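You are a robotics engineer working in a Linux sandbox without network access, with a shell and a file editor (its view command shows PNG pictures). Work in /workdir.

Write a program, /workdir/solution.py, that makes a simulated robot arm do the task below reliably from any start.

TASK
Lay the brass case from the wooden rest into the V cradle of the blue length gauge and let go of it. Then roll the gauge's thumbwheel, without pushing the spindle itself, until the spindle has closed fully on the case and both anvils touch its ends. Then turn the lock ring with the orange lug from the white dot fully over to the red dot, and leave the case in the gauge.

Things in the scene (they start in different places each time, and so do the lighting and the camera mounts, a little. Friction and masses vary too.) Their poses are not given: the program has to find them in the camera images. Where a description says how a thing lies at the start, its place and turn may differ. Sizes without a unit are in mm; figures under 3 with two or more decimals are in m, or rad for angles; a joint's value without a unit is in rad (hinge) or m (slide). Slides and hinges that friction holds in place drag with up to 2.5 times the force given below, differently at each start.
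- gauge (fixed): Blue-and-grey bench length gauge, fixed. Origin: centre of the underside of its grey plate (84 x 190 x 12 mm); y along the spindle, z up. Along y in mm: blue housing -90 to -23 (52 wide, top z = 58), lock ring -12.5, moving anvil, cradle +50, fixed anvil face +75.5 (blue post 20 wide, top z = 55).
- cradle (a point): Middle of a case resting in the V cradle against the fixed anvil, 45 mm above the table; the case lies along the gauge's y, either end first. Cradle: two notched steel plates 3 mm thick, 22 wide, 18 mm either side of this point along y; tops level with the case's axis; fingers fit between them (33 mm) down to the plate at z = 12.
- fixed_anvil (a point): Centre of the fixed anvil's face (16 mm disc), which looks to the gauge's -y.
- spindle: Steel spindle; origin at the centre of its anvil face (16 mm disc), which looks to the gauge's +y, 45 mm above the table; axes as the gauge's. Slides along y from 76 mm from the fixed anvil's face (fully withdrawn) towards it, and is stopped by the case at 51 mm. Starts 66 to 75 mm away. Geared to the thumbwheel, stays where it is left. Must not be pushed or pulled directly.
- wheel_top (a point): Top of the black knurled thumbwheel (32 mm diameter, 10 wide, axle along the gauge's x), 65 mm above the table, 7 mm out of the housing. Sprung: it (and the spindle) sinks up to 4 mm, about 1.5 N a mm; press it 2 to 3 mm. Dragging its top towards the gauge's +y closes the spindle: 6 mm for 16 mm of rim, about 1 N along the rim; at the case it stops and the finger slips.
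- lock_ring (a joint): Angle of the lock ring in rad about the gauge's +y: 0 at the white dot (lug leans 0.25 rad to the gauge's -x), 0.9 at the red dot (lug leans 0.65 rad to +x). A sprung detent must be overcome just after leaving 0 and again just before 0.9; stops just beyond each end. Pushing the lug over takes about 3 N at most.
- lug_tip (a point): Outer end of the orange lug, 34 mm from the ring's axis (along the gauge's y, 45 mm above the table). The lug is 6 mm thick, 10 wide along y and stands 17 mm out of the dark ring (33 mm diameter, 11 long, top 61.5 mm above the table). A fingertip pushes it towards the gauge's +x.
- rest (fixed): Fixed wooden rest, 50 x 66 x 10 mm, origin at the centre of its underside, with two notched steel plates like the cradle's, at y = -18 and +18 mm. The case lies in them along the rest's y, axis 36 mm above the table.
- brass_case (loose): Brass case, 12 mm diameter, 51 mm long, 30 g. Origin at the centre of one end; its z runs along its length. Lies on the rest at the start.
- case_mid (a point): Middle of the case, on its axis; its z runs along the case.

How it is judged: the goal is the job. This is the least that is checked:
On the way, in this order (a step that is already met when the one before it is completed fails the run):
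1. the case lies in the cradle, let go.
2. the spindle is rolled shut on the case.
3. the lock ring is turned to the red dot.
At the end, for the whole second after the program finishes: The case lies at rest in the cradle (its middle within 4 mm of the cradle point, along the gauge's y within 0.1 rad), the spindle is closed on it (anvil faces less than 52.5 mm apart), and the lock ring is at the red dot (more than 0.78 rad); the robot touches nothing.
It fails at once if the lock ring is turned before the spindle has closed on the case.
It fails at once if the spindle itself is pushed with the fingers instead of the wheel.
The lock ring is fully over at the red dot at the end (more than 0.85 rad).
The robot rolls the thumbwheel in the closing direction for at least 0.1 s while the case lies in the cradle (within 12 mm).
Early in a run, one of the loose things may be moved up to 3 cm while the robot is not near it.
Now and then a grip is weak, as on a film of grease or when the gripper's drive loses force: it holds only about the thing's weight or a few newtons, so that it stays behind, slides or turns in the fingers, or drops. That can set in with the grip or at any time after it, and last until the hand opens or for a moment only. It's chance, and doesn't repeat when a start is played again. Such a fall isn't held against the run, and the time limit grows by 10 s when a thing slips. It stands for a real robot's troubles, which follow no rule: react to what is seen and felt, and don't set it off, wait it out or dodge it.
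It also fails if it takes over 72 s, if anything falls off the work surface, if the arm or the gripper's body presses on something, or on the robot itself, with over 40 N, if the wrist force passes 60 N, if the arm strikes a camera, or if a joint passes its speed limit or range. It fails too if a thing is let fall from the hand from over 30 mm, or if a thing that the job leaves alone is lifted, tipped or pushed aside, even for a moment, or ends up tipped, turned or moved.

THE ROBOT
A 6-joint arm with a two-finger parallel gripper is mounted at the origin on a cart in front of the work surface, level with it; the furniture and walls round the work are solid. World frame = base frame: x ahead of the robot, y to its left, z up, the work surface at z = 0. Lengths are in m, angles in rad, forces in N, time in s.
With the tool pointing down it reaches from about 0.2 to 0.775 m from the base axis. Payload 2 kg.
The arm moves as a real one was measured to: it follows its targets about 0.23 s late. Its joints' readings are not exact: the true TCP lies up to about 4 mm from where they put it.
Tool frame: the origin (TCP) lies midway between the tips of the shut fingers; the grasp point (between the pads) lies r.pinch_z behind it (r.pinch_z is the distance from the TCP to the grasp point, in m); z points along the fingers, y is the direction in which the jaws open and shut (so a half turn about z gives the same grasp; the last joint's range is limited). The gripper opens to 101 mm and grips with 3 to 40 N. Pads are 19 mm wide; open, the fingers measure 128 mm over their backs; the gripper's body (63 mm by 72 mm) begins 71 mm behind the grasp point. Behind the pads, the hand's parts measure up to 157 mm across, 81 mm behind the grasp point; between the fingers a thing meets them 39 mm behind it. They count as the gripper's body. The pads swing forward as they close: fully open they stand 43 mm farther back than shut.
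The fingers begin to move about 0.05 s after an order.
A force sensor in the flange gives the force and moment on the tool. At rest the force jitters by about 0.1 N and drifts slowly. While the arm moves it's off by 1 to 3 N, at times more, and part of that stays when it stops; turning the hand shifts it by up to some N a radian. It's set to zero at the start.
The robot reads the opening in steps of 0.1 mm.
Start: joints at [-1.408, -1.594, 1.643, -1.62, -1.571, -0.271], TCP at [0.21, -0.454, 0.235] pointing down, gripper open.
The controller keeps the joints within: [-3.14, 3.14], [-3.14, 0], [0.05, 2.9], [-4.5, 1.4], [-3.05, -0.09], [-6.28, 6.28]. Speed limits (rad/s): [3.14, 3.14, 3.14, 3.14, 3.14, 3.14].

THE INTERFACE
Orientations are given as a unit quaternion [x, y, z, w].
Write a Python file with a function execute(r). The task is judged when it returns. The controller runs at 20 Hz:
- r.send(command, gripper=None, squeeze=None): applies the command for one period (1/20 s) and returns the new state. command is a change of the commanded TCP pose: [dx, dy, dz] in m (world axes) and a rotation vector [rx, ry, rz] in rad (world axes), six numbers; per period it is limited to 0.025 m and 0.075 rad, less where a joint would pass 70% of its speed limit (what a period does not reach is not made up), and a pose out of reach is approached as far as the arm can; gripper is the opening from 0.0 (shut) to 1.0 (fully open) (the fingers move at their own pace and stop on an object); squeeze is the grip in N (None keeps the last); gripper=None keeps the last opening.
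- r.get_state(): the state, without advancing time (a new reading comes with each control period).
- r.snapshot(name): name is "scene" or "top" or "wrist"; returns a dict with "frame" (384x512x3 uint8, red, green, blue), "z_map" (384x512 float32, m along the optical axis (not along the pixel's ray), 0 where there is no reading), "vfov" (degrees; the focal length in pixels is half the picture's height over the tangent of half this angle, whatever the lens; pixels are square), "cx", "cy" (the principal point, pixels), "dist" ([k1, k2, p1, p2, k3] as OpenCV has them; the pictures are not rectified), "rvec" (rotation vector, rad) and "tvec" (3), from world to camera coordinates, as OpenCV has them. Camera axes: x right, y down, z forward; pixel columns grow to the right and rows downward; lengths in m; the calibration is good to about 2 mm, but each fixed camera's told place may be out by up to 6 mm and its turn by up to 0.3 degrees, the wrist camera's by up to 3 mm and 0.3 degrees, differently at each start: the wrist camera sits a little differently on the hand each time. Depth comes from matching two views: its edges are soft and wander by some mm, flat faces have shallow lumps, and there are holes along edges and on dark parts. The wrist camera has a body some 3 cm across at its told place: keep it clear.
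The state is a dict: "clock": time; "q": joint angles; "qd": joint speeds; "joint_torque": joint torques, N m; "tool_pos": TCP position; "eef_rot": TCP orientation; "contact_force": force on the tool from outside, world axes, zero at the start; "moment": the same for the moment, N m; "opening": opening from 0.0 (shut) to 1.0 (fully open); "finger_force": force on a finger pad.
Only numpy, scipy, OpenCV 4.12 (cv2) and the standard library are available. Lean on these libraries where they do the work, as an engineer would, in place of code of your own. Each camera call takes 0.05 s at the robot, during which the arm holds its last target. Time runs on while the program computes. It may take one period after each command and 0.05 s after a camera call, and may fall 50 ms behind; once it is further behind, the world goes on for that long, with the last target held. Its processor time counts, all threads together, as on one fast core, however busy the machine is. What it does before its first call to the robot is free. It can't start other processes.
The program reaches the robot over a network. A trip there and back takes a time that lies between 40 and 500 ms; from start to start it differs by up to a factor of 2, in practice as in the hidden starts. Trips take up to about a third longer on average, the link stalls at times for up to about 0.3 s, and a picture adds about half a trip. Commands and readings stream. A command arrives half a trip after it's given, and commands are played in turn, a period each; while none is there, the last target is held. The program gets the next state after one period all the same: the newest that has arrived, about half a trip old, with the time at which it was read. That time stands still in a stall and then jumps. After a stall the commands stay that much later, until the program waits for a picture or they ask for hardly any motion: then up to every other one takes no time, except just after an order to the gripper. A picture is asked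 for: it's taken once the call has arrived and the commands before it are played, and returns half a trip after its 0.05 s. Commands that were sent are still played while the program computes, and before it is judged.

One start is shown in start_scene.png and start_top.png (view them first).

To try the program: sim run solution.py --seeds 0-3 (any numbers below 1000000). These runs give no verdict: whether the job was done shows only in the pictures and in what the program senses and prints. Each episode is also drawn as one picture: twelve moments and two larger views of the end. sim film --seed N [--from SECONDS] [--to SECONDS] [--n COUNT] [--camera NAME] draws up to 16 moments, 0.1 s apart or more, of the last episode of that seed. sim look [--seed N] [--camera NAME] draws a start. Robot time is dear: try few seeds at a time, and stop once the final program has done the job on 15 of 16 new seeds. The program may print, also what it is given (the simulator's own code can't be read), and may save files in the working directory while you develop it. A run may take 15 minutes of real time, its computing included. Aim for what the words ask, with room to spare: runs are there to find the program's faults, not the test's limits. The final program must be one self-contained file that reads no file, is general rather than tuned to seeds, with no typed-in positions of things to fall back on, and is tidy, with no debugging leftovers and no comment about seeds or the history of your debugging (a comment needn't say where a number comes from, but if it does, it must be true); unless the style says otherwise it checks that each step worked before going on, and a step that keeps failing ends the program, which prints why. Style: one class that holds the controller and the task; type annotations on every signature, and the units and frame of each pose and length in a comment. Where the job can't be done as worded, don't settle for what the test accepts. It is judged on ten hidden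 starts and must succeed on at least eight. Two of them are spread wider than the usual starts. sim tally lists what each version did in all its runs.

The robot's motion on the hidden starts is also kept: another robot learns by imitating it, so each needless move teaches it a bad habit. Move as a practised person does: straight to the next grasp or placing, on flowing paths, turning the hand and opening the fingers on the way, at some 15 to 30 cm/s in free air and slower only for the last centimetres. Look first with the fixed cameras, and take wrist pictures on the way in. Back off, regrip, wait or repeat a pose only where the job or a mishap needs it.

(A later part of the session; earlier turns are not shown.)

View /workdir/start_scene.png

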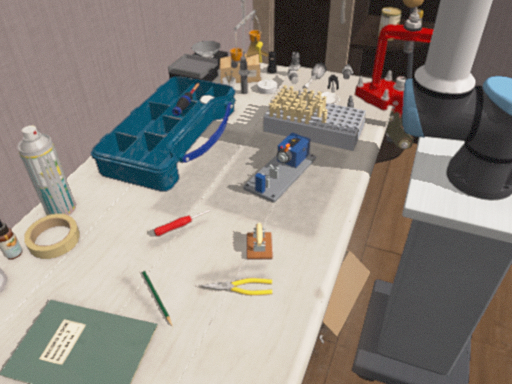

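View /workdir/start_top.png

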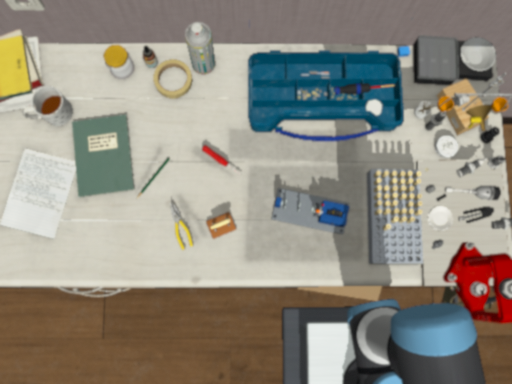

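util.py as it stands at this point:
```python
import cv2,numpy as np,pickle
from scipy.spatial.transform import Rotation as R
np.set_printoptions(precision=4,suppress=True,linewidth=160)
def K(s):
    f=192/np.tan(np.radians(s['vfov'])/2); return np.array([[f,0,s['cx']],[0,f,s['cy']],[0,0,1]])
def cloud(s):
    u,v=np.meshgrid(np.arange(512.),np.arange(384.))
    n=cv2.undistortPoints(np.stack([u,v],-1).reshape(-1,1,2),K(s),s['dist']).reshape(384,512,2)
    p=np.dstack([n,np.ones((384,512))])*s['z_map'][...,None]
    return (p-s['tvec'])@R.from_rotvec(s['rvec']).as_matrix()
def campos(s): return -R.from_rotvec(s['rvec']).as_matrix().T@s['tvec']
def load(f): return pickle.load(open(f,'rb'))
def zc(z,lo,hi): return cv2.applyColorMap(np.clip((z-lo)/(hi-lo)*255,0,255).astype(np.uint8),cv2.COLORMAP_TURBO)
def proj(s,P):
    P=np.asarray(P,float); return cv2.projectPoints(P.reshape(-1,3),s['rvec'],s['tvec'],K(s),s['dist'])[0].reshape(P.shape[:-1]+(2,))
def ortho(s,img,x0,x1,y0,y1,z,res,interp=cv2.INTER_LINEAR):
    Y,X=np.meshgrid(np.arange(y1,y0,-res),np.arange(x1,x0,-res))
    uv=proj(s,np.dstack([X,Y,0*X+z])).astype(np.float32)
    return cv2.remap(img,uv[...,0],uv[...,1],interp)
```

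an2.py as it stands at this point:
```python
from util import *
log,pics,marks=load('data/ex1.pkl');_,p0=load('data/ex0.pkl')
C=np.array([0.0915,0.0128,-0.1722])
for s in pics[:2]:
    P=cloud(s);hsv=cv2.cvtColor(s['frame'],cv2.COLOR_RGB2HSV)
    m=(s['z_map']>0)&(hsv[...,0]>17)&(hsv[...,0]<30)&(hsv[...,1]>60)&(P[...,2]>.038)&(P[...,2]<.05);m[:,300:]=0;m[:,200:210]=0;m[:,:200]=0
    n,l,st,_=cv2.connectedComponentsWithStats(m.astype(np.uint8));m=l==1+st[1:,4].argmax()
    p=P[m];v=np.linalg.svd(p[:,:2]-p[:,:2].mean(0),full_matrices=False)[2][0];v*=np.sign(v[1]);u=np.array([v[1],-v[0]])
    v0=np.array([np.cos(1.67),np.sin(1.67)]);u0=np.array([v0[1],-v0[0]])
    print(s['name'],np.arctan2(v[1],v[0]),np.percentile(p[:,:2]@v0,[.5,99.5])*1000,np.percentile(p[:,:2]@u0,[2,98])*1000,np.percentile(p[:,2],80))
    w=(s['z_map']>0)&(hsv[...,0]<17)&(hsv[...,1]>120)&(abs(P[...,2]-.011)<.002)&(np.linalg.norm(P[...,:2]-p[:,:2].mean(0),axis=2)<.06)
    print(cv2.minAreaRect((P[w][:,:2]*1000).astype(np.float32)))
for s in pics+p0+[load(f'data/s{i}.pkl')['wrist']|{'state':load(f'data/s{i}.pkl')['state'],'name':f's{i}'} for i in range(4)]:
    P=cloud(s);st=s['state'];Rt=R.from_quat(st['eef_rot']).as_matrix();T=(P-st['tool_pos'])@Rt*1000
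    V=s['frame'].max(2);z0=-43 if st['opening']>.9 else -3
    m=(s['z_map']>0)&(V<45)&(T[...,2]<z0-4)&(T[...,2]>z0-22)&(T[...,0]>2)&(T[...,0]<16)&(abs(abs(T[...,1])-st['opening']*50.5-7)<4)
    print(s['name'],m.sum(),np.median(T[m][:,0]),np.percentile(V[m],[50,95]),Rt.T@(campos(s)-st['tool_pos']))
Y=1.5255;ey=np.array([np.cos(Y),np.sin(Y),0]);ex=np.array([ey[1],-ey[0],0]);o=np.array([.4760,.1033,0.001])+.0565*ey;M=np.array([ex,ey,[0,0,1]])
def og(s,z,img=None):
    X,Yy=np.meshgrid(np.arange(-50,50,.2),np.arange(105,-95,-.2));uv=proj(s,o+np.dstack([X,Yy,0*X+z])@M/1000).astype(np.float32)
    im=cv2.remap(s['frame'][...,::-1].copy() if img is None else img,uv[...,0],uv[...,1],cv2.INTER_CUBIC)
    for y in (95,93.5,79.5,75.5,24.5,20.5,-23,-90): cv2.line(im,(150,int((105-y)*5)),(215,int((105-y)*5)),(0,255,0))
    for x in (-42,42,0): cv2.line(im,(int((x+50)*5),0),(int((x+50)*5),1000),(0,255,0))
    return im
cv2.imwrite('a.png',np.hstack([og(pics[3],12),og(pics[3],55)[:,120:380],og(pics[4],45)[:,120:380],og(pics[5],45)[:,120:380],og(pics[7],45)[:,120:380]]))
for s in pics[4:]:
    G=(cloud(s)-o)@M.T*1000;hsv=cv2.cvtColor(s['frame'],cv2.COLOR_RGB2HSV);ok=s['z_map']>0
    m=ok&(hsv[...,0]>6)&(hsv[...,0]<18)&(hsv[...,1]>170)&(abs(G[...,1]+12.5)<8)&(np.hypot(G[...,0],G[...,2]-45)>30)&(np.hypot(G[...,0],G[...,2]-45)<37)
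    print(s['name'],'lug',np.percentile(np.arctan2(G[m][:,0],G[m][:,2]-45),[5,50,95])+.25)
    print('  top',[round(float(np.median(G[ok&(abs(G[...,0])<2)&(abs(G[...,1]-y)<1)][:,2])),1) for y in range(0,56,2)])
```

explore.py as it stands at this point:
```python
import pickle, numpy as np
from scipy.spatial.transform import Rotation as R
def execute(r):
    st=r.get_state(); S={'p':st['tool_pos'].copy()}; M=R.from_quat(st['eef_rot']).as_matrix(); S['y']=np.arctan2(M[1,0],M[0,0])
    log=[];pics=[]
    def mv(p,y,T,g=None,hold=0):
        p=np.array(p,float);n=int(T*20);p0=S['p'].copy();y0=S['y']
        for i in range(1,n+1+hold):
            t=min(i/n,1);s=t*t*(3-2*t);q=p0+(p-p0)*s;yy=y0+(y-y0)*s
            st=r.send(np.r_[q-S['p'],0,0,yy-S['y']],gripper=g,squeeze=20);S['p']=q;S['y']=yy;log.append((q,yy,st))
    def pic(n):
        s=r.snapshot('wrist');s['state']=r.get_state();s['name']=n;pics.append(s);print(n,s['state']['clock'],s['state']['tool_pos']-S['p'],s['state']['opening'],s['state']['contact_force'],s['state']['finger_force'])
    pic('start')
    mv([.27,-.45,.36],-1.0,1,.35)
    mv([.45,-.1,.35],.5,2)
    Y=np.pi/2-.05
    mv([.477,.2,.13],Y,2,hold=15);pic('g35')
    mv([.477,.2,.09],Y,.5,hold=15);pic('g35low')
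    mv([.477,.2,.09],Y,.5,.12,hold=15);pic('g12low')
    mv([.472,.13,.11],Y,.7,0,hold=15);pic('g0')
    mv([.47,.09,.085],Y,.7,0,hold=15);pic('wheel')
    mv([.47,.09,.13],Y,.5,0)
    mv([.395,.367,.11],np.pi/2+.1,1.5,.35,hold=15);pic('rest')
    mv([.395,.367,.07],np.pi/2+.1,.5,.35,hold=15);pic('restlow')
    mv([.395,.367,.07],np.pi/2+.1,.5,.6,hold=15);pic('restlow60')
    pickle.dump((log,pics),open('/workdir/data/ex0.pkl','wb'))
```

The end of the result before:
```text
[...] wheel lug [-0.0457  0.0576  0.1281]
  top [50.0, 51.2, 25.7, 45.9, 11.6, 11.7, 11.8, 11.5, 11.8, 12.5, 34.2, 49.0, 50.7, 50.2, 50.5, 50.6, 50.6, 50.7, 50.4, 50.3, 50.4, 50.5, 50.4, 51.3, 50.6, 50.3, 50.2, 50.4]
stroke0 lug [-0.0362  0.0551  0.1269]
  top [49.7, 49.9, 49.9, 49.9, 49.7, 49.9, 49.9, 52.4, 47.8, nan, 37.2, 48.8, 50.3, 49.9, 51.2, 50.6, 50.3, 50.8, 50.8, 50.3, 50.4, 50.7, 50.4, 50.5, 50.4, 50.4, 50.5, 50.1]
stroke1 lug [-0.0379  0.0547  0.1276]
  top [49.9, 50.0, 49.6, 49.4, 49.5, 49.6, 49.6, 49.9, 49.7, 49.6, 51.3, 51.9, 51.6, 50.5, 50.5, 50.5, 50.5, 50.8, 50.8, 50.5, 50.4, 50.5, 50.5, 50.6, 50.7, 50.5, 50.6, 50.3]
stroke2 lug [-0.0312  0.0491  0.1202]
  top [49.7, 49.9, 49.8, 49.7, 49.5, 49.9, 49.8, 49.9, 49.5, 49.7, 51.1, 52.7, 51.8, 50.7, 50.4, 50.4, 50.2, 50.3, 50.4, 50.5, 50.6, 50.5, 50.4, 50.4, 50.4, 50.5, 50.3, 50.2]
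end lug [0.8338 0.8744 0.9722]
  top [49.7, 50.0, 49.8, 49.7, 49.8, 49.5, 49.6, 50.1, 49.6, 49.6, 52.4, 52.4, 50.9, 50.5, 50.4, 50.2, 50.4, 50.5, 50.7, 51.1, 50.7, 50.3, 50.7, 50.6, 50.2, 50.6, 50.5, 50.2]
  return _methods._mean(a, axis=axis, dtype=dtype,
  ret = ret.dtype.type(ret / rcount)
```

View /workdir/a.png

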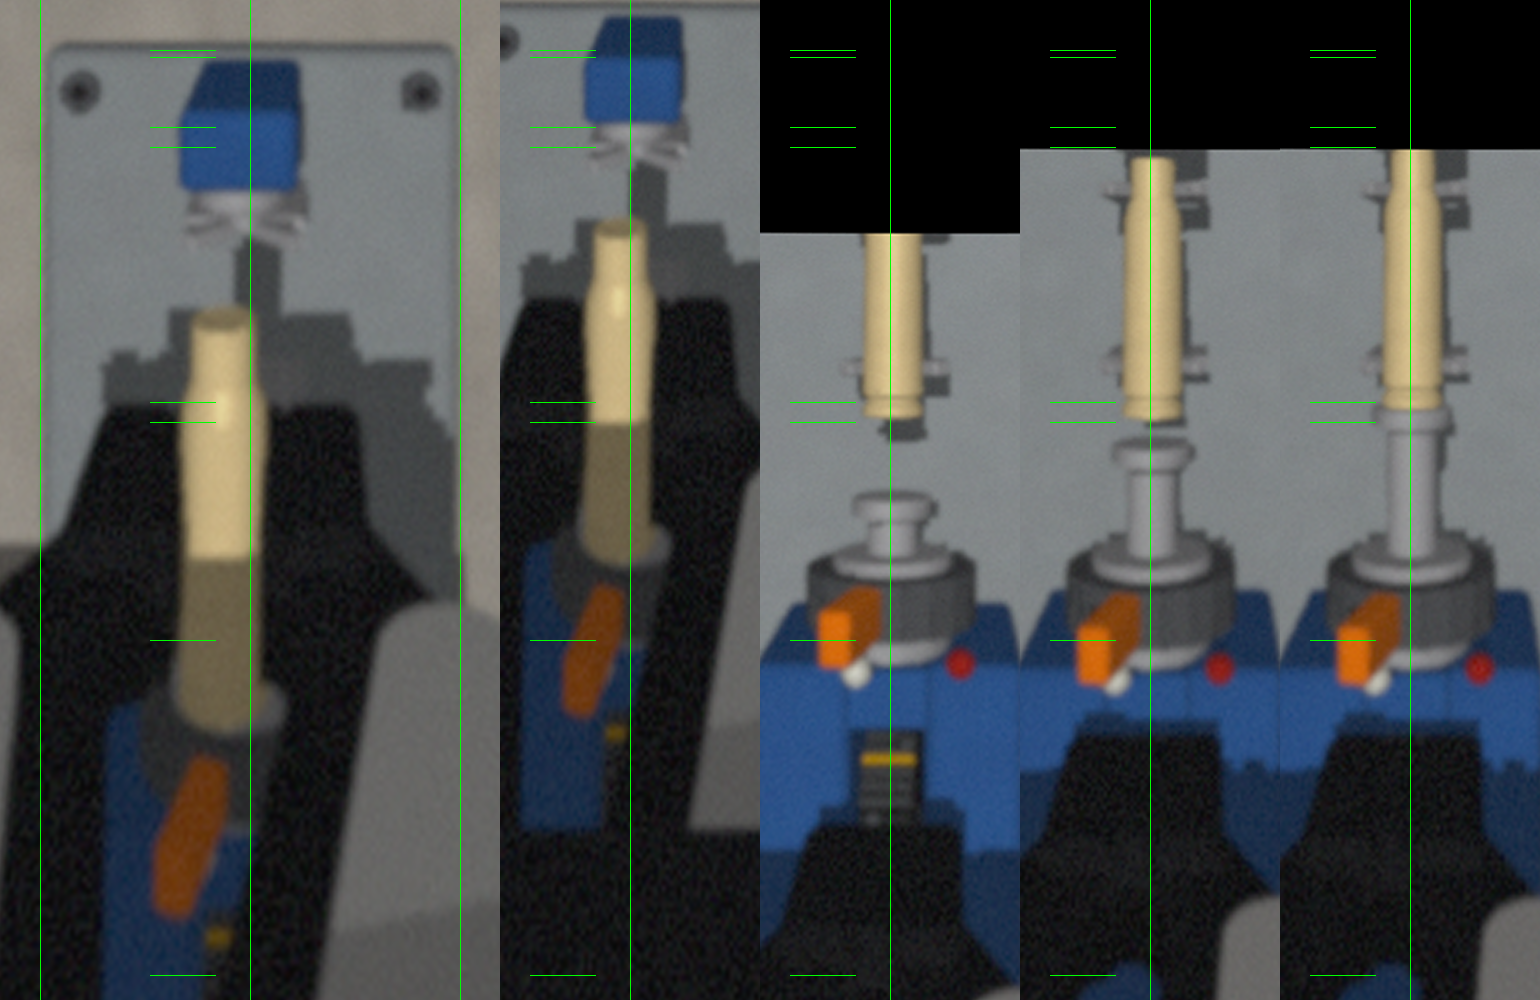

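```bash
cd /workdir; cat > solution.py <<'E'
"""Lay a brass case in a length gauge, roll the spindle shut on it and lock the ring.

Units are m, rad, N and s throughout. Frames:
  world  the robot's base, z up, the table at z = 0;
  gauge  under the middle of the gauge's plate, y along the spindle, z up;
  tool   at the TCP, z along the fingers, y across the jaws, the wrist camera on the +x side.
A "pose" is [x, y, z, heading, pitch]: the TCP in the world frame (m), then the compass
direction of the tool's x and its dip below the horizontal (rad). At pitch 0 the tool points down.
At the gauge the tool's x lies along the gauge's y, so the camera looks down on both anvils.
"""
from typing import Any, Optional, Sequence

import cv2
import numpy as np
from scipy import ndimage
from scipy.optimize import least_squares
from scipy.spatial.transform import Rotation

Array = np.ndarray
View = dict[str, Any]                       # a snapshot and what is derived from it
Leg = tuple[Array, float, Optional[float]]  # pose to reach, speed (m/s), opening on the way
Case = tuple[Array, Array]                  # middle (m) and unit axis, world frame


class GaugeLoader:
    """Motion, perception and task sequence for one run."""

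    # The gauge (m, gauge frame).
    PLATE_Z, AXIS_Z, POST_Z, HOUSING_Z, WHEEL_Z = 0.012, 0.045, 0.055, 0.058, 0.065
    WHEEL_Y, RING_Y, SHUT_Y, CRADLE_Y, POST_Y = -0.0565, -0.0125, 0.0245, 0.050, 0.087
    # Its flat tops: half width, y from, y to, z (m, gauge frame).
    TOPS = ((0.042, -0.095, 0.095, PLATE_Z), (0.010, 0.0805, 0.0935, POST_Z),
            (0.026, -0.090, -0.023, HOUSING_Z))
    GEARING = 6 / 16          # spindle travel per rim travel
    LUG_LEAN = -0.25          # rad about the gauge's y, at the white dot
    LUG_HALF = 0.003          # m, half the lug's thickness
    LUG_REACH = 0.034         # m from the ring's axis
    RED_DOT = 0.9             # rad, ring angle

    CASE_LENGTH, CASE_RADIUS = 0.051, 0.0058  # m; the radius is the tapered body's mean
    REST_TOP_Z, REST_AXIS_Z = 0.010, 0.036    # m, world frame

    # The hand (m, tool frame).
    STROKE = 0.101            # between the fully open pads
    PAD_HALF = 0.0095         # along x
    TIP_THICKNESS = 0.0105    # of one fingertip, along y
    TIP_SETBACK = 0.002       # tips behind the TCP at the READY opening
    READY, RELEASE = 0.35, 0.27   # openings, as shares of the stroke
    SQUEEZE = 16.0            # N

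    PERIOD = 0.05             # s
    FAST, BRISK, SLOW, ROLL = 0.30, 0.16, 0.06, 0.045  # m/s
    TURN_RATE = 1.1           # rad/s
    SWING_Z = 0.30            # m, world frame: TCP height while swinging in over the bench
    LOOK_HEIGHT = 0.05        # m of TCP above the case for the picture before a grasp
    ANVIL_GAP = 0.0035        # m left between case and fixed anvil when laying it in
    PRESS = 0.0026            # m by which the wheel is pressed down
    TRIES = 4

    def __init__(self, robot: Any) -> None:
        self.robot = robot
        self.state = robot.get_state()
        tool_x = Rotation.from_quat(self.state["eef_rot"]).apply([1, 0, 0])
        # The commanded pose (world frame).
        self.pose = np.r_[self.state["tool_pos"], np.arctan2(tool_x[1], tool_x[0]), 0.0]
        self.mount = np.eye(4)            # wrist camera as told, tool frame (m)
        self.mount_error: Optional[Array] = None  # m, tool frame: seen place minus true place
        self.origin = np.zeros(3)         # of the gauge (m, world frame)
        self.heading = 0.0                # of the gauge's y (rad, world frame)

    # ------------------------------------------------------------------ frames

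    @staticmethod
    def attitude(pose: Array) -> Rotation:
        """Rotation from the tool frame to the world frame at a pose."""
        return Rotation.from_euler("ZYX", [pose[3], pose[4], np.pi])

    @staticmethod
    def nearest(angle: float, reference: float, period: float) -> float:
        """The angle, modulo the period, that lies nearest the reference (rad)."""
        return reference + (angle - reference + period / 2) % period - period / 2

    def gauge_axes(self) -> Array:
        """Rows: the gauge's axes in the world frame."""
        return Rotation.from_euler("z", self.heading - np.pi / 2).as_matrix().T

    def to_gauge(self, points: Array) -> Array:
        """World points in the gauge frame (m)."""
        return (points - self.origin) @ self.gauge_axes().T

    def from_gauge(self, points: Array) -> Array:
        """Gauge points in the world frame (m)."""
        return self.origin + points @ self.gauge_axes()

    def gauge_pose(self, x: float, y: float, z: float) -> Array:
        """The upright pose with the TCP at x, y, z (m, gauge frame)."""
        return np.r_[self.from_gauge(np.array([x, y, z])), self.heading, 0.0]

    @staticmethod
    def raised(pose: Array, height: float) -> Array:
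        """The pose moved up by a height (m, world frame)."""
        return pose + [0, 0, height, 0, 0]

    # ------------------------------------------------------------------ motion

    def step(self, pose: Array, opening: Optional[float] = None) -> None:
        """Command a pose for one period."""
        turn = (self.attitude(pose) * self.attitude(self.pose).inv()).as_rotvec()
        self.state = self.robot.send(np.r_[pose[:3] - self.pose[:3], turn],
                                     gripper=opening, squeeze=self.SQUEEZE)
        self.pose = pose

    def hold(self, periods: int, opening: Optional[float] = None) -> None:
        """Keep the commanded pose while the arm or the fingers catch up."""
        for _ in range(periods):
            self.step(self.pose, opening)

    def move(self, legs: Sequence[Leg], blend: int = 7, limit: float = 25.0,
             carrying: bool = False) -> bool:
        """Follow the legs as one path, its corners and ends rounded over `blend` periods.

        Stops and returns False if the force changes by over `limit` (N) or a carried case is lost.
        """
        poses = np.array([self.pose] + [leg[0] for leg in legs])
        deltas = np.diff(poses, axis=0)
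        spans = np.maximum(np.linalg.norm(deltas[:, :3], axis=1) / [leg[1] for leg in legs],
                           np.linalg.norm(deltas[:, 3:], axis=1) / self.TURN_RATE)
        knots = np.r_[0, np.cumsum(spans + 1e-6)] / self.PERIOD
        ticks = np.arange(1 - blend // 2, np.ceil(knots[-1]) + blend // 2 + 1)
        path = np.column_stack([np.interp(ticks, knots, column) for column in poses.T])
        path = ndimage.uniform_filter1d(path, blend, axis=0, mode="nearest")
        force = self.state["contact_force"]
        for tick, pose in zip(ticks, path):
            self.step(pose, legs[np.searchsorted(knots[1:-1], tick)][2])
            if np.linalg.norm(self.state["contact_force"] - force) > limit:
                self.yield_to_contact()
                return False
            if carrying and not self.case_between_pads():
                return False
        return True

    def travel(self, legs: Sequence[Leg], blend: int = 7) -> None:
        """A move on which nothing should resist the hand."""
        if not self.move(legs, blend):
            raise RuntimeError("the hand ran into something")

    def yield_to_contact(self) -> None:
        """Take the target back to where the arm was stopped."""
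        stopped = np.r_[self.state["tool_pos"], self.pose[3:]]
        periods = int(np.linalg.norm(stopped - self.pose) / (self.FAST * self.PERIOD)) + 1
        for pose in np.linspace(self.pose, stopped, periods + 1)[1:]:
            self.step(pose)

    def case_between_pads(self) -> bool:
        """Whether the pads stand about a case's diameter apart."""
        return 0.007 < self.state["opening"] * self.STROKE < 0.014

    # ----------------------------------------------------------------- cameras

    @staticmethod
    def transform(rotation: Rotation, shift: Array) -> Array:
        """The 4 x 4 matrix of a rotation followed by a shift (m)."""
        return np.vstack([np.c_[rotation.as_matrix(), shift], [0, 0, 0, 1]])

    def camera_pose(self, view: View) -> Array:
        """The camera as told, world frame (4 x 4, m)."""
        return np.linalg.inv(self.transform(Rotation.from_rotvec(view["rvec"]), view["tvec"]))

    def read_mount(self) -> None:
        """With the arm at rest, note where the wrist camera is told to sit on the hand."""
        tool = self.transform(Rotation.from_quat(self.state["eef_rot"]), self.state["tool_pos"])
        self.mount = np.linalg.inv(tool) @ self.camera_pose(self.robot.snapshot("wrist"))

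    def look(self, name: str) -> View:
        """Take a picture; add each pixel's point (m, world frame) and white-balanced HSV."""
        view = dict(self.robot.snapshot(name))
        rows, columns = view["z_map"].shape
        focal = rows / 2 / np.tan(np.radians(view["vfov"]) / 2)
        view["K"] = np.array([[focal, 0, view["cx"]], [0, focal, view["cy"]], [0, 0, 1]])
        camera = view["camera"] = self.camera_pose(view)
        if name == "wrist":
            view["tool"] = camera @ np.linalg.inv(self.mount)
            if self.mount_error is not None:
                camera[:3, 3] -= view["tool"][:3, :3] @ self.mount_error
        pixels = np.indices((columns, rows), np.float32).T.reshape(-1, 1, 2)
        rays = cv2.undistortPoints(pixels, view["K"], view["dist"]).reshape(rows, columns, 2)
        view["rays"] = cv2.transform(rays, camera[:3, :3])
        depth = np.where(view["z_map"] > 0, view["z_map"], cv2.medianBlur(view["z_map"], 5))
        depth[depth == 0] = np.nan
        view["points"] = view["rays"] * depth[..., None] + camera[:3, 3].astype(np.float32)
        table = np.abs(view["points"][::4, ::4, 2]) < 0.01
        white = np.median(view["frame"][::4, ::4][table], axis=0) if table.any() else np.ones(3)
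        balanced = cv2.transform(view["frame"], np.diag(white.min() / white))
        view["hsv"] = cv2.cvtColor(cv2.blur(balanced, (3, 3)) if name == "wrist" else balanced,
                                   cv2.COLOR_RGB2HSV)
        return view

    @staticmethod
    def sample(view: View, image: Array, points: Array) -> Array:
        """The image's values where points (m, world frame) appear; NaN outside the picture."""
        local = (points.reshape(-1, 3) - view["camera"][:3, 3]) @ view["camera"][:3, :3]
        pixels = cv2.projectPoints(local, np.zeros(3), np.zeros(3), view["K"], view["dist"])[0]
        values = ndimage.map_coordinates(image, pixels[:, 0, ::-1].T, float, order=1, cval=np.nan)
        return values.reshape(points.shape[:-1])

    @staticmethod
    def blobs(mask: Array, smallest: int) -> list[tuple[Array, Array]]:
        """Pixel indices of each connected patch of at least `smallest` pixels."""
        _, labels = cv2.connectedComponents(mask.astype(np.uint8))
        patches = ndimage.value_indices(labels, ignore_value=0).values()
        return [patch for patch in patches if len(patch[0]) >= smallest]

    def flat_patches(self, view: View, low: tuple[int, int, int], high: tuple[int, int, int],
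                     z: float) -> list[tuple[Array, Array, float]]:
        """Patches of an HSV range near height z (m, world frame).

        Each is its centre (m, world x and y), its short and long side (m) and the long side's
        heading (rad).
        """
        eye = view["camera"][:3, 3]
        mask = (cv2.inRange(view["hsv"], low, high) > 0) & (abs(view["points"][..., 2] - z) < 0.03)
        found = []
        for patch in self.blobs(cv2.morphologyEx(np.uint8(mask), cv2.MORPH_CLOSE, None), 10):
            rays = view["rays"][patch]
            flat = eye[:2] + rays[:, :2] * (z - eye[2]) / rays[:, 2:]
            centre, sides, angle = cv2.minAreaRect(flat.astype(np.float32))
            found.append((np.array(centre), np.sort(sides),
                          np.radians(angle + 90 * (sides[1] > sides[0]))))
        return found

    # -------------------------------------------------------------- perception

    def find_gauge(self, view: View) -> None:
        """Place the gauge roughly, from its blue housing and its blue post."""
        blue = self.flat_patches(view, (101, 120, 70), (116, 255, 255), self.POST_Z)
        span = self.POST_Y - self.WHEEL_Y
        pairs = [(np.abs(housing[1] - [0.052, 0.067]).sum() + np.abs(post[1] - [0.013, 0.02]).sum()
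                  + 2 * abs(np.linalg.norm(post[0] - housing[0]) - span), housing[0], post[0])
                 for housing in blue for post in blue]
        misfit, housing, post = min(pairs, key=lambda pair: pair[0], default=(np.inf, 0, 0))
        if misfit > 0.07:
            raise RuntimeError("the gauge is not in sight")
        self.heading = self.nearest(np.arctan2(*(post - housing)[::-1]),
                                    np.arctan2(post[1], post[0]), 2 * np.pi)
        self.origin = np.r_[post, 0.0] - self.POST_Y * self.gauge_axes()[1]

    def find_rest(self, view: View) -> Array:
        """The pose that roughly puts the TCP on the middle of a case lying on the rest."""
        wood = self.flat_patches(view, (5, 100, 50), (17, 255, 255), self.REST_TOP_Z)
        rests = [(np.abs(sides - [0.050, 0.066]).sum(), centre, heading)
                 for centre, sides, heading in wood if 0.25 < np.linalg.norm(centre) < 0.78]
        misfit, centre, heading = min(rests, key=lambda rest: rest[0], default=(np.inf, 0, 0))
        if misfit > 0.035:
            raise RuntimeError("the wooden rest is not in sight")
        return np.r_[centre, self.REST_AXIS_Z, self.nearest(heading, self.heading, np.pi), 0.0]

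    def calibrate_mount(self, view: View) -> None:
        """Find the wrist camera's mounting error from the fingers, seen at the READY opening."""
        axes, tcp = view["tool"][:3, :3], view["tool"][:3, 3]
        x, y, z = np.moveaxis((view["points"] - tcp) @ axes, -1, 0)  # m, tool frame
        inner = self.READY * self.STROKE / 2
        middle = inner + self.TIP_THICKNESS / 2
        faces = (abs(x - self.PAD_HALF) < 0.007) & (abs(abs(y) - middle - 0.002) < 0.004) \
            & (abs(z + 0.016) < 0.009)
        if faces.sum() < 50:
            raise RuntimeError("the wrist camera does not show the fingers")
        face_x = np.median(x[faces])
        # The picture laid on the plane of the fingers' faces: rows along z, columns along y.
        grid = 0.0001  # m
        ys, zs = np.arange(-0.036, 0.036, 3 * grid), np.arange(-0.016, 0.010, grid)
        plane = np.stack(np.broadcast_arrays(face_x, ys, zs[:, None]), axis=-1)
        grey = self.sample(view, cv2.cvtColor(view["frame"], cv2.COLOR_RGB2GRAY),
                           tcp + plane @ axes.T)
        lengthwise = grey[:, abs(abs(ys) - middle) < 0.002].mean(axis=1)
        rise = ndimage.gaussian_filter1d(lengthwise, 10, order=1)
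        tip_z = zs[np.argmax(rise * (abs(zs + self.TIP_SETBACK) < 0.005))]
        across = ndimage.gaussian_filter1d(
            np.log(grey[abs(zs - tip_z + 0.004) < 0.002].mean(axis=0) + 1), 2, order=1)
        shifts = np.arange(-0.005, 0.005, grid)
        match = np.interp(shifts - inner, ys, across) - np.interp(shifts + inner, ys, across)
        self.mount_error = np.array([face_x - self.PAD_HALF, shifts[np.argmax(match)],
                                     tip_z + self.TIP_SETBACK])
        view["camera"][:3, 3] -= axes @ self.mount_error
        view["points"] -= axes @ self.mount_error

    def centre_on_post(self, view: View) -> None:
        """Shift the gauge so that its post stands where the wrist camera sees it."""
        blue = self.to_gauge(view["points"][cv2.inRange(view["hsv"], (101, 100, 20),
                                                        (116, 255, 255)) > 0])
        offsets = blue - [0, self.POST_Y, self.POST_Z]
        offsets = offsets[np.linalg.norm(offsets, axis=1) < 0.035]
        if len(offsets) < 100:
            raise RuntimeError("the gauge's post is not where the top camera put it")
        top = offsets[abs(offsets[:, 2] - np.percentile(offsets[:, 2], 75)) < 0.002]
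        self.origin = self.from_gauge(top.mean(axis=0))

    def refine_gauge(self, view: View) -> None:
        """Fit the gauge's place and heading to the visible edges of its flat tops."""
        heights = view["points"][..., 2]
        x, y, z = self.to_gauge(view["points"][::3, ::3]).reshape(-1, 3).T
        plate = (abs(x) < 0.036) & (abs(y) < 0.09) & (abs(z - self.PLATE_Z) < 0.004)
        if plate.sum() < 30:
            raise RuntimeError("the gauge's plate is not in the wrist picture")
        self.origin[2] += np.median(z[plate]) - self.PLATE_Z
        probes = []  # a point on an edge (m) and its outward normal, gauge frame
        for half, near, far, top in self.TOPS:
            for sign, end in ((-1, near), (1, far)):
                probes += [(sign * half, along, top, sign, 0, 0)
                           for along in np.arange(near + 0.004, far - 0.003, 0.002)]
                probes += [(along, end, top, 0, sign, 0)
                           for along in np.arange(0.004 - half, half - 0.003, 0.002)]
        edges, normals = np.hsplit(np.array(probes), 2)
        reach = 0.005  # m searched on either side of an edge
        lines = edges[:, None] + normals[:, None] * np.linspace(-reach, reach, 40)[:, None]
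        for _ in range(2):
            drop = edges[:, 2:] + self.origin[2] - self.sample(view, heights, self.from_gauge(lines))
            inside = drop < 0.006
            clear = (drop > -0.004).all(axis=1) & (drop[:, 0] < 0.003) & (drop[:, -1] > 0.008)
            offsets = (inside[clear].mean(axis=1) - 0.5) * 2 * reach
            slopes = np.c_[normals[:, :2], np.cross(edges, normals)[:, 2]][clear]
            # The extra residuals keep what this view cannot tell at its present value.
            fit = least_squares(lambda p: np.r_[slopes @ p - offsets, p * [1, 1, 0.05]],
                                np.zeros(3), loss="soft_l1", f_scale=0.0005, gtol=None).x
            self.origin = self.from_gauge(np.r_[fit[:2], 0.0])
            self.heading += fit[2]

    @staticmethod
    def brass(view: View) -> Array:
        """Mask of the brass-coloured pixels."""
        mask = cv2.inRange(view["hsv"], (16, 35, 40), (29, 135, 255))
        mask = cv2.morphologyEx(mask, cv2.MORPH_OPEN, np.ones((3, 3)))
        return cv2.morphologyEx(mask, cv2.MORPH_CLOSE, np.ones((5, 5))) > 0

    def fit_case(self, view: View, patch: tuple[Array, Array]) -> Optional[Case]:
        """The case that a brass patch shows, or None if it has another shape."""
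        mask = np.zeros(view["z_map"].shape, np.uint8)
        mask[patch] = 1
        points = view["points"][(cv2.erode(mask, None) > 0) & (view["z_map"] > 0)].astype(float)
        if len(points) < 60:
            return None
        centre = np.median(points, axis=0)
        points = points[np.linalg.norm(points - centre, axis=1) < 0.03]
        if len(points) < 60:
            return None
        axis = np.linalg.svd(points - points.mean(axis=0), full_matrices=False)[2][0]
        eye = view["camera"][:3, 3]
        side = np.cross(axis, eye - centre)
        side /= np.linalg.norm(side)
        across = np.array([side, np.cross(side, axis)])  # sideways, and towards the camera
        body = points[abs((points - centre) @ axis) < 0.015] - centre
        if len(body) < 30:
            return None
        along, flat = (body @ axis)[:, None], body @ across.T
        fit = least_squares(
            lambda p: np.linalg.norm(flat - p[:2] - along * p[2:], axis=1) - self.CASE_RADIUS,
            [0, -self.CASE_RADIUS, 0, 0], loss="cauchy", f_scale=0.0007, x_scale=[1, 1, 50, 50])
        centre = centre + fit.x[:2] @ across
        axis = axis + fit.x[2:] @ across
        axis /= np.linalg.norm(axis)
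        stations = np.arange(-0.045, 0.045, 0.0002)  # m along the axis
        seen = stations[self.sample(view, mask, centre + stations[:, None] * axis) > 0.5]
        if len(seen) == 0 or np.median(abs(fit.fun)) > 0.001 or centre[2] < 0.0:
            return None
        # Seen at a slant, the rim of each end stands out beyond the end of the axis.
        ends = seen[[0, -1]]
        slant = abs(ends - (eye - centre) @ axis) / np.linalg.norm(np.cross(eye - centre, axis))
        ends = ends + [1, -1] * slant * 0.9 * self.CASE_RADIUS
        if abs(ends[1] - ends[0] - self.CASE_LENGTH) > 0.008:
            return None
        return centre + ends.mean() * axis, axis

    def find_case(self, view: View, expected: Array, radius: float) -> Optional[Case]:
        """The case nearest the expected point (m, world frame), within a radius (m)."""
        fits = [self.fit_case(view, patch) for patch in self.blobs(self.brass(view), 150)
                if (np.linalg.norm(view["points"][patch] - expected, axis=1) < radius).any()]
        return min((case for case in fits if case is not None),
                   key=lambda case: np.linalg.norm(case[0] - expected), default=None)

    def case_in_cradle(self, view: View) -> bool:
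        """Whether the case lies on the spindle's axis where it crosses the inner cradle plate."""
        x, y, z = self.to_gauge(view["points"][self.brass(view)]).T
        near = (abs(y - 0.032) < 0.006) & (abs(x) < 0.012) & (abs(z - self.AXIS_Z) < 0.02)
        off = np.hypot(x[near], z[near] - self.AXIS_Z) - self.CASE_RADIUS
        return len(off) > 80 and np.median(abs(off)) < 0.002

    def spindle_face(self, view: View) -> float:
        """Where the moving anvil's face is (m, gauge y), from the rim of its disc."""
        ys, xs = np.arange(-0.004, 0.030, 0.0001), np.linspace(-0.005, 0.005, 15)[:, None]
        zs = self.AXIS_Z + np.sqrt(0.008 ** 2 - xs ** 2)
        rim = self.from_gauge(np.stack(np.broadcast_arrays(xs, ys, zs), axis=-1))
        on_rim = abs(self.sample(view, view["points"][..., 2], rim) - rim[..., 2]) < 0.0015
        thickness = 0.004  # m, of the disc
        share = ndimage.gaussian_filter1d(on_rim.mean(axis=0), 15, mode="constant")
        if share.max() < 0.2:
            raise RuntimeError("the moving anvil is not in sight")
        return ys[np.argmax(share)] + thickness / 2

    def ring_angle(self, view: View) -> float:
        """The lock ring's angle (rad), from a fit of the lug's outline to its orange points."""
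        orange = cv2.erode(cv2.inRange(view["hsv"], (6, 160, 40), (18, 255, 255)), None) > 0
        x, y, z = (self.to_gauge(view["points"][orange]) - [0, self.RING_Y, self.AXIS_Z]).T
        lug = (abs(y) < 0.008) & (abs(np.hypot(x, z) - 0.028) < 0.009)
        if lug.sum() < 20:
            raise RuntimeError("the orange lug is not in sight")
        leans = np.arange(-0.5, 0.9, 0.004)[:, None]
        sideways = x[lug] * np.cos(leans) - z[lug] * np.sin(leans)
        outside = np.clip(abs(sideways) - 0.75 * self.LUG_HALF, 0, 0.002)
        return leans[np.argmin((outside ** 2).sum(axis=1)), 0] - self.LUG_LEAN

    # -------------------------------------------------------------------- task

    def swing_in(self, goal: Array) -> None:
        """Swing round the base, clear of the tall things at the bench's edge, down to a pose."""
        share = np.linspace(0, 1, 25)[1:]
        path = self.pose + share[:, None] * (goal - self.pose)
        start, end = complex(*self.pose[:2]), complex(*goal[:2])
        arc = np.exp(np.log(start) + share * (np.log(end) - np.log(start)))
        path[:, 0], path[:, 1] = arc.real, arc.imag
        path[:, 2] = np.interp(share, [0, 0.15, 0.4, 0.9, 1],
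                               [self.pose[2], self.SWING_Z, self.SWING_Z, goal[2] + 0.045, goal[2]])
        self.travel([(pose, self.FAST, self.READY) for pose in path], blend=11)

    def search(self, expected: Array) -> Case:
        """Rise, find a strayed case near the expected point (m, world frame), look at it closely."""
        above = np.r_[self.pose[:2], max(self.pose[2], 0.10), self.pose[3:]]
        for height, turn in ((0.16, 0.0), (0.26, -np.pi / 2)):  # m, world frame; rad
            self.travel([(above, self.BRISK, None),
                         (np.r_[expected[:2], height, self.heading + turn, 0], self.FAST, 1.0)])
            self.hold(4)
            above = self.pose
            case = self.find_case(self.look("wrist"), expected, 0.35)
            if case is not None:
                over = np.r_[case[0][:2], 0.10, self.grasp_pose(case)[3:]]
                self.travel([(over, self.FAST, self.READY)])
                self.hold(4)
                return self.sight_case(case[0]) or case
        raise RuntimeError("the case is nowhere in sight")

    def sight_case(self, expected: Array) -> Optional[Case]:
        """Look past the ready fingers for the case near the expected point (m, world frame)."""
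        view = self.look("wrist")
        if self.mount_error is None:
            self.calibrate_mount(view)
        self.surroundings = view["points"][~ndimage.maximum_filter(self.brass(view), 7)]
        return self.find_case(view, expected, 0.08)

    def grasp_pose(self, case: Case) -> Array:
        """The upright pose with the grasp point on the case's middle."""
        middle, axis = case
        heading = self.nearest(np.arctan2(axis[1], axis[0]), self.heading, np.pi)
        return np.r_[middle - [0, 0, self.robot.pinch_z], heading, 0.0]

    def plan_grasp(self, case: Case) -> tuple[Array, float]:
        """Pose and opening that take the case as deep in the pads as the things round it allow."""
        pose = self.grasp_pose(case)
        axes = self.attitude(pose).as_matrix()
        near = self.surroundings[(abs(self.surroundings - case[0]) < 0.045).all(axis=1)]
        x, y, _ = ((near - case[0]) @ axes).T  # m, tool axes
        options = []
        for opening in (self.READY, 0.25, 0.18):
            for shift in (0.0, 0.003, -0.002, 0.006, 0.009):  # m, tool x; still fits the cradle
                beside = abs(y) - opening * self.STROKE / 2
                under = (abs(x - shift) < self.PAD_HALF + 0.0015) & (beside > -0.001) \
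                    & (beside < self.TIP_THICKNESS + 0.003)
                floor = np.percentile(near[under, 2], 98) if under.any() else case[0][2]
                z = max(pose[2], floor + 0.0005)
                cost = z + 0.3 * abs(shift) - 0.01 * opening
                options.append((cost, np.r_[pose[:2] + shift * axes[:2, 0], z, pose[3:]], opening))
        _, pose, opening = min(options, key=lambda option: option[0])
        if pose[2] > case[0][2] - 0.001:
            raise RuntimeError("the case lies where the fingers cannot get round it")
        return pose, opening

    def grasp(self, case: Case) -> bool:
        """Go down on the case and close on it; True if the grip is firm."""
        pose, opening = self.plan_grasp(case)
        aside = np.linalg.norm(pose[:2] - self.pose[:2]) + 0.03 * abs(pose[3] - self.pose[3])
        lined_up = self.raised(pose, min(0.035 + aside, self.pose[2] - pose[2]))
        if not self.move([(lined_up, self.BRISK, opening),
                          (self.raised(pose, 0.012), self.BRISK, None),
                          (pose, self.SLOW, None)], limit=12.0):
            return False
        self.hold(4)
        for _ in range(30):
            self.hold(1, 0.0)
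            if self.state["finger_force"] > self.SQUEEZE / 2 and self.case_between_pads():
                return True
        return False

    def carry(self) -> bool:
        """Lift the case over the post to above the cradle; True if it is still in the hand."""
        over = self.gauge_pose(0, self.CRADLE_Y - self.ANVIL_GAP, self.POST_Z + 0.018)
        # From beside or behind the cradle the way leads past the lug, which stands higher.
        past_lug = self.to_gauge(self.pose[:3])[1] < self.CRADLE_Y - 0.015
        z = over[2] + (0.027 if past_lug else 0.007)
        lifted = np.r_[self.pose[:2], z - 0.015, self.pose[3:]]
        crest, onward = lifted + 0.15 * (over - lifted), lifted + 0.8 * (over - lifted)
        crest[2] = onward[2] = z
        return self.move([(lifted, self.BRISK, None), (crest, 0.2, None), (onward, 0.25, None),
                          (over, self.BRISK, None)], carrying=True)

    def lay_in(self) -> bool:
        """See how the case sits in the hand, lower it into the cradle and let go."""
        self.hold(4)
        view = self.look("wrist")
        self.centre_on_post(view)
        self.refine_gauge(view)
        axes, tcp = view["tool"][:3, :3], view["tool"][:3, 3]
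        case = self.find_case(view, tcp, 0.03)
        if case is None or not self.case_between_pads():
            return False
        middle, axis = (case[0] - tcp) @ axes, case[1] @ axes  # tool frame
        tilt = np.arctan(axis[2] / axis[0])
        pose = self.gauge_pose(0, self.CRADLE_Y - self.ANVIL_GAP, self.AXIS_Z + 0.0003)
        pose[4] = -np.clip(tilt, -0.5, 0.5) if abs(tilt) > 0.05 else 0.0
        pose[:3] -= self.attitude(pose).apply(middle * [1, 0, 1])
        over = np.r_[pose[:2], self.pose[2] - 0.005, pose[3:]]
        if not self.move([(over, self.BRISK, None), (self.raised(pose, 0.018), self.BRISK, None),
                          (pose, self.SLOW, None)], limit=12.0, carrying=True):
            self.travel([(self.raised(over, 0.005), self.BRISK, None)])
            return False
        self.hold(7)
        self.hold(3, self.RELEASE)
        return True

    def go_to_wheel(self) -> View:
        """Leave the cradle, shut the fingers on the way over the lug and look from the wheel."""
        self.travel([(np.r_[self.pose[:2], self.origin[2] + 0.075, self.pose[3:]], self.BRISK, None),
                     (self.gauge_pose(0, 0.025, 0.097), 0.2, None),
                     (self.gauge_pose(0, 0.0, 0.097), 0.2, None),
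                     (self.gauge_pose(0, -0.045, 0.097), 0.2, 0.0),
                     (self.gauge_pose(0, self.WHEEL_Y - 0.018, self.WHEEL_Z + 0.010), self.BRISK, 0.0)])
        self.hold(4)
        view = self.look("wrist")
        self.refine_gauge(view)
        return view

    def load_case(self, expected: Array) -> View:
        """Bring the case from near the expected point (m, world frame) into the cradle.

        Returns the picture that shows it there.
        """
        case = self.sight_case(expected)
        for _ in range(self.TRIES):
            case = case or self.search(expected)
            if not self.grasp(case):
                print("no firm grip on the case: gripping again")
                self.hold(4, self.RELEASE)
                self.travel([(self.raised(self.pose, 0.03), self.BRISK, None),
                             (self.raised(self.pose, 0.065), self.BRISK, self.READY)])
                self.hold(4)
                expected, case = case[0], self.sight_case(case[0])
                continue
            if self.carry() and any(self.case_between_pads() and self.lay_in() for _ in range(2)):
                expected = self.pose[:3]
                view = self.go_to_wheel()
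                if self.case_in_cradle(view):
                    return view
            elif self.case_between_pads():
                raise RuntimeError("the case in the hand does not go into the cradle")
            else:
                expected = self.state["tool_pos"]
            print("the case did not reach the cradle: fetching it again")
            case = None
        raise RuntimeError("the case could not be laid in the cradle")

    def roll_wheel(self, travel: float, press: float) -> None:
        """Stroke the wheel, pressed down by `press` (m), for a spindle travel (m) and a bit more.

        Ends beside the lug, on the side of the white dot.
        """
        longest, idle = 0.036, 0.009  # m of stroke, and the part of it that does not turn the wheel
        rim = (travel + 0.0025) / self.GEARING
        count = int(np.ceil(rim / (longest - idle)))
        half = max((rim / count + idle) / 2, 0.012)
        down, up = self.WHEEL_Z - press, self.WHEEL_Z + 0.005
        legs: list[Leg] = []
        for _ in range(count):
            legs += [(self.gauge_pose(0, self.WHEEL_Y - half, up), 0.10, None),
                     (self.gauge_pose(0, self.WHEEL_Y - half, down), 0.025, None),
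                     (self.gauge_pose(0, self.WHEEL_Y + half, down), self.ROLL, None),
                     (self.gauge_pose(0, self.WHEEL_Y + half, up), 0.025, None)]
        self.travel(legs + [(self.round_lug(), 0.12, None), (self.beside_lug(), 0.12, None)], blend=3)

    def round_lug(self) -> Array:
        """The corner pose on the way between the wheel and the lug's white side."""
        return self.gauge_pose(-0.034, -0.040, 0.071)

    def beside_lug(self) -> Array:
        """The pose from which the lug is pushed."""
        return self.gauge_pose(-0.033, self.RING_Y, 0.069)

    def close_spindle(self, view: View) -> None:
        """Roll the wheel until a picture shows the spindle shut on the case."""
        left, press = self.SHUT_Y - self.spindle_face(view), self.PRESS  # m
        for attempt in range(self.TRIES):
            if attempt:
                self.travel([(self.round_lug(), 0.12, None)])
            self.roll_wheel(left, press)
            self.hold(4)
            view = self.look("wrist")
            self.refine_gauge(view)
            if not self.case_in_cradle(view):
                raise RuntimeError("the case left the cradle while the spindle closed")
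            before, left = left, self.SHUT_Y - self.spindle_face(view)
            if left < 0.0007:
                return
            print(f"the spindle is {1000 * left:.1f} mm short: rolling on")
            if left > before / 2:
                press += 0.0007
        raise RuntimeError("the spindle does not close on the case")

    def lock_ring(self) -> None:
        """Push the lug over until a picture shows it at the red dot, then leave it."""
        aim, z = self.RED_DOT + 0.02, 0.069  # rad; m, gauge frame
        for _ in range(self.TRIES):
            lean = aim + self.LUG_LEAN
            x = (z - self.AXIS_Z) * np.tan(lean) - self.LUG_HALF / np.cos(lean) - self.TIP_THICKNESS
            self.move([(self.gauge_pose(x, self.RING_Y, z), self.ROLL, None)], limit=18.0)
            self.hold(8)
            angle = self.ring_angle(self.look("wrist"))
            if angle > self.RED_DOT - 0.015:
                break
            print(f"the ring is at {angle:.2f} rad: pushing on")
            aim += min(self.RED_DOT + 0.01 - angle, 0.04)
        self.move([(self.gauge_pose(x - 0.008, self.RING_Y, z + 0.008), self.SLOW, None),
                   (self.gauge_pose(x - 0.012, self.RING_Y, z + 0.045), self.BRISK, None)],
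                  limit=np.inf)
        if angle <= self.RED_DOT - 0.015:
            raise RuntimeError("the lock ring does not reach the red dot")

    def run(self) -> None:
        """Do the job."""
        self.read_mount()
        top = self.look("top")
        self.find_gauge(top)
        rest = self.find_rest(top)
        self.swing_in(self.raised(rest, self.LOOK_HEIGHT))
        self.hold(4)
        self.close_spindle(self.load_case(rest[:3]))
        self.lock_ring()


def execute(r: Any) -> None:
    """Entry point: do the job, or print why it was given up."""
    cv2.setNumThreads(1)
    try:
        GaugeLoader(r).run()
        print("done: the case is in the gauge, the spindle is shut and the ring is locked")
    except RuntimeError as reason:
        print(f"stopped: {reason}")
E
cat > off.py <<'E'
from util import *
import time,solution
cv2.setNumThreads(1)
class Fake:
    pinch_z=.015
    def __init__(s,st): s.st=st
    def get_state(s): return s.st
    def snapshot(s,n): return s.pic
def L(g,pic,n='wrist'): g.robot.pic=pic; return g.look(n)
if __name__=='__main__':
  for i in (3,2,1,0):
    d=load(f'data/s{i}.pkl');g=solution.GaugeLoader(Fake(d['state']));g.robot.pic=d['wrist'];g.read_mount()
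    t=time.time();v=L(g,d['top'],'top');t1=time.time();g.find_gauge(v);print(g.origin,g.heading,g.find_rest(v),t1-t,time.time()-t1)
  _,p1,_=load('data/ex1.pkl');_,p0=load('data/ex0.pkl')
  for p in p0[1:3]+p0[6:8]+p1[:2]:
    g.mount_error=None;v=L(g,p);t=time.time();g.calibrate_mount(v);t1=time.time();print(p['name'],g.mount_error*1000,g.find_case(v,np.array([.4,.367,.036]),.08),t1-t,time.time()-t1)
  c=g.sight_case(np.array([.4,.367,.036]));t=time.time();print(g.plan_grasp(c),time.time()-t)
  for p in p1[2:]+p0[1:6]:
    v=L(g,p);t=time.time()
    if 'pre' in p['name']:
        g.centre_on_post(v);c=g.find_case(v,v['tool'][:3,3],.03);print((c[0]-v['tool'][:3,3])@v['tool'][:3,:3]*1000,c[1]@v['tool'][:3,:3],g.origin*1000)
    g.refine_gauge(v);print(p['name'],g.origin*1000,round(g.heading,4),g.case_in_cradle(v),end=' ')
    for f in (g.spindle_face,g.ring_angle):
        try: print(round(f(v),4),end=' ')
        except RuntimeError as e: print(e,end=' ')
    print('t',round(time.time()-t,3))
E
python3 off.py
```

```text
[0.4367 0.1676 0.    ] 1.622241027856143 [0.4185 0.4089 0.036  1.3012 0.    ] 0.020267009735107422 0.006289243698120117
[0.464  0.1214 0.    ] 1.3261644473092709 [0.4758 0.377  0.036  1.2165 0.    ] 0.025896072387695312 0.0049016475677490234
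[0.4574 0.1609 0.    ] 1.8511887468448878 [0.4267 0.3584 0.036  1.5522 0.    ] 0.02289271354675293 0.004584312438964844
[0.4763 0.1621 0.    ] 1.5181899828234071 [0.4006 0.3667 0.036  1.6849 0.    ] 0.01790022850036621 0.00439453125
g35 [-2.264  1.2   -4.6  ] None 0.04340338706970215 0.0014717578887939453
g35low [-2.1967  1.1    -4.6   ] None 0.02324700355529785 0.0013315677642822266
rest [-2.2776  1.2    -4.7   ] (array([0.3992, 0.3676, 0.0324]), array([ 0.1305, -0.9911,  0.0256])) 0.018811702728271484 0.013126373291015625
restlow [-2.2294  1.1    -4.5   ] (array([0.3992, 0.3674, 0.0324]), array([ 0.0923, -0.9953,  0.0299])) 0.01966118812561035 0.004822731018066406
rest_back [-2.2609  1.2    -4.7   ] (array([0.4004, 0.3688, 0.0322]), array([-0.0858,  0.9962, -0.0157])) 0.01836705207824707 0.004583120346069336
rest [-2.2481  1.2    -4.7   ] (array([0.3993, 0.3675, 0.0322]), array([ 0.1085, -0.9938,  0.0227])) 0.018906593322753906 0.005857229232788086
Traceback (most recent call last):
  File "/workdir/off.py", line 17, in <module>
    c=g.sight_case(np.array([.4,.367,.036]));t=time.time();print(g.plan_grasp(c),time.time()-t)
                                                                 ~~~~~~~~~~~~^^^
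  File "/workdir/solution.py", line 471, in plan_grasp
    raise RuntimeError("the case lies where the fingers cannot get round it")
RuntimeError: the case lies where the fingers cannot get round it
```

```bash
cd /workdir; cat > an3.py <<'E'
from off import *
from scipy import ndimage
d=load('data/s0.pkl');g=solution.GaugeLoader(Fake(d['state']));g.robot.pic=d['wrist'];g.read_mount()
_,p1,_=load('data/ex1.pkl');_,p0=load('data/ex0.pkl')
for p in p0[1:]+p1:
    v=L(g,p);axes,tcp=v['tool'][:3,:3],v['tool'][:3,3];o=p['state']['opening']
    ys,zs=np.arange(-.05,.05,.0003),np.arange(-.025,.01,.0001)
    pl=np.stack(np.broadcast_arrays(.00725,ys,zs[:,None]),-1)
    gr=g.sample(v,cv2.cvtColor(v['frame'],cv2.COLOR_RGB2GRAY),tcp+pl@axes.T)
    r=ndimage.gaussian_filter1d(gr[:,abs(abs(ys-.001)-o*.0505-.005)<.002].mean(1),10,order=1);tz=zs[r.argmax()]
    a=ndimage.gaussian_filter1d(gr[abs(zs-tz+.004)<.002].mean(0),2,order=1)
    pk=[(round(ys[i]*1000,1),round(a[i],1)) for i in range(1,len(a)-1) if abs(a[i])>2.5 and abs(a[i])>=max(abs(a[i-1]),abs(a[i+1]))]
    print(p['name'],round(o,2),round(tz*1000,1),np.array(pk).T.tolist()[:1])
E
python3 an3.py
```

```text
g35 0.35 -6.8 [[-29.0, -15.8, -11.0, 18.4, 31.0]]
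g35low 0.35 -6.5 [[-29.0, -16.1, 18.4, 31.3, 33.7]]
g12low 0.12 -3.2 [[-21.2, -17.9, -4.7, 7.0, 19.9, 31.0, 34.6]]
g0 -0.0 8.1 [[-19.7, -14.6, 27.4, 30.4, 35.5]]
wheel -0.0 -2.2 [[-15.5, -11.6, 14.2, 26.5, 31.0]]
rest 0.35 -7.0 [[-29.0, -15.8, 18.4, 31.0]]
restlow 0.35 -6.6 [[-29.0, -16.1, -9.2, -1.1, 2.5, 10.9, 18.4, 33.1]]
restlow60 0.6 -14.0 [[-41.3, -28.1, 30.4, 43.6]]
rest_back 0.35 -6.8 [[-29.0, -20.0, -16.1, -7.4, 2.5, 5.2, 13.0, 18.4, 31.0]]
rest 0.35 -6.7 [[-29.0, -16.1, -6.2, 0.7, 18.4, 31.9]]
pre0 0.11 -3.4 [[-20.0, -17.0, -5.9, -1.7, 1.6, 6.1, 19.0, 30.1, 38.8]]
pre 0.11 -3.2 [[-25.7, -17.0, -5.9, -1.7, 1.3, 6.1, 19.0, 30.1, 33.4]]
wheel -0.0 -2.7 [[-26.3, -21.5, -11.9, 14.5, 29.8, 34.0]]
stroke0 -0.0 4.0 [[-28.4, -23.3, -11.6, 13.6, 26.2, 34.9]]
stroke1 -0.0 3.3 [[-28.1, -23.0, -11.3, 13.6, 26.2, 34.9]]
stroke2 -0.0 3.9 [[-28.4, -23.3, -11.6, 13.6, 26.2, 34.9]]
end -0.0 6.4 [[-24.2, -17.9, -8.6, 10.3, 15.4, 27.4, 35.8]]
```

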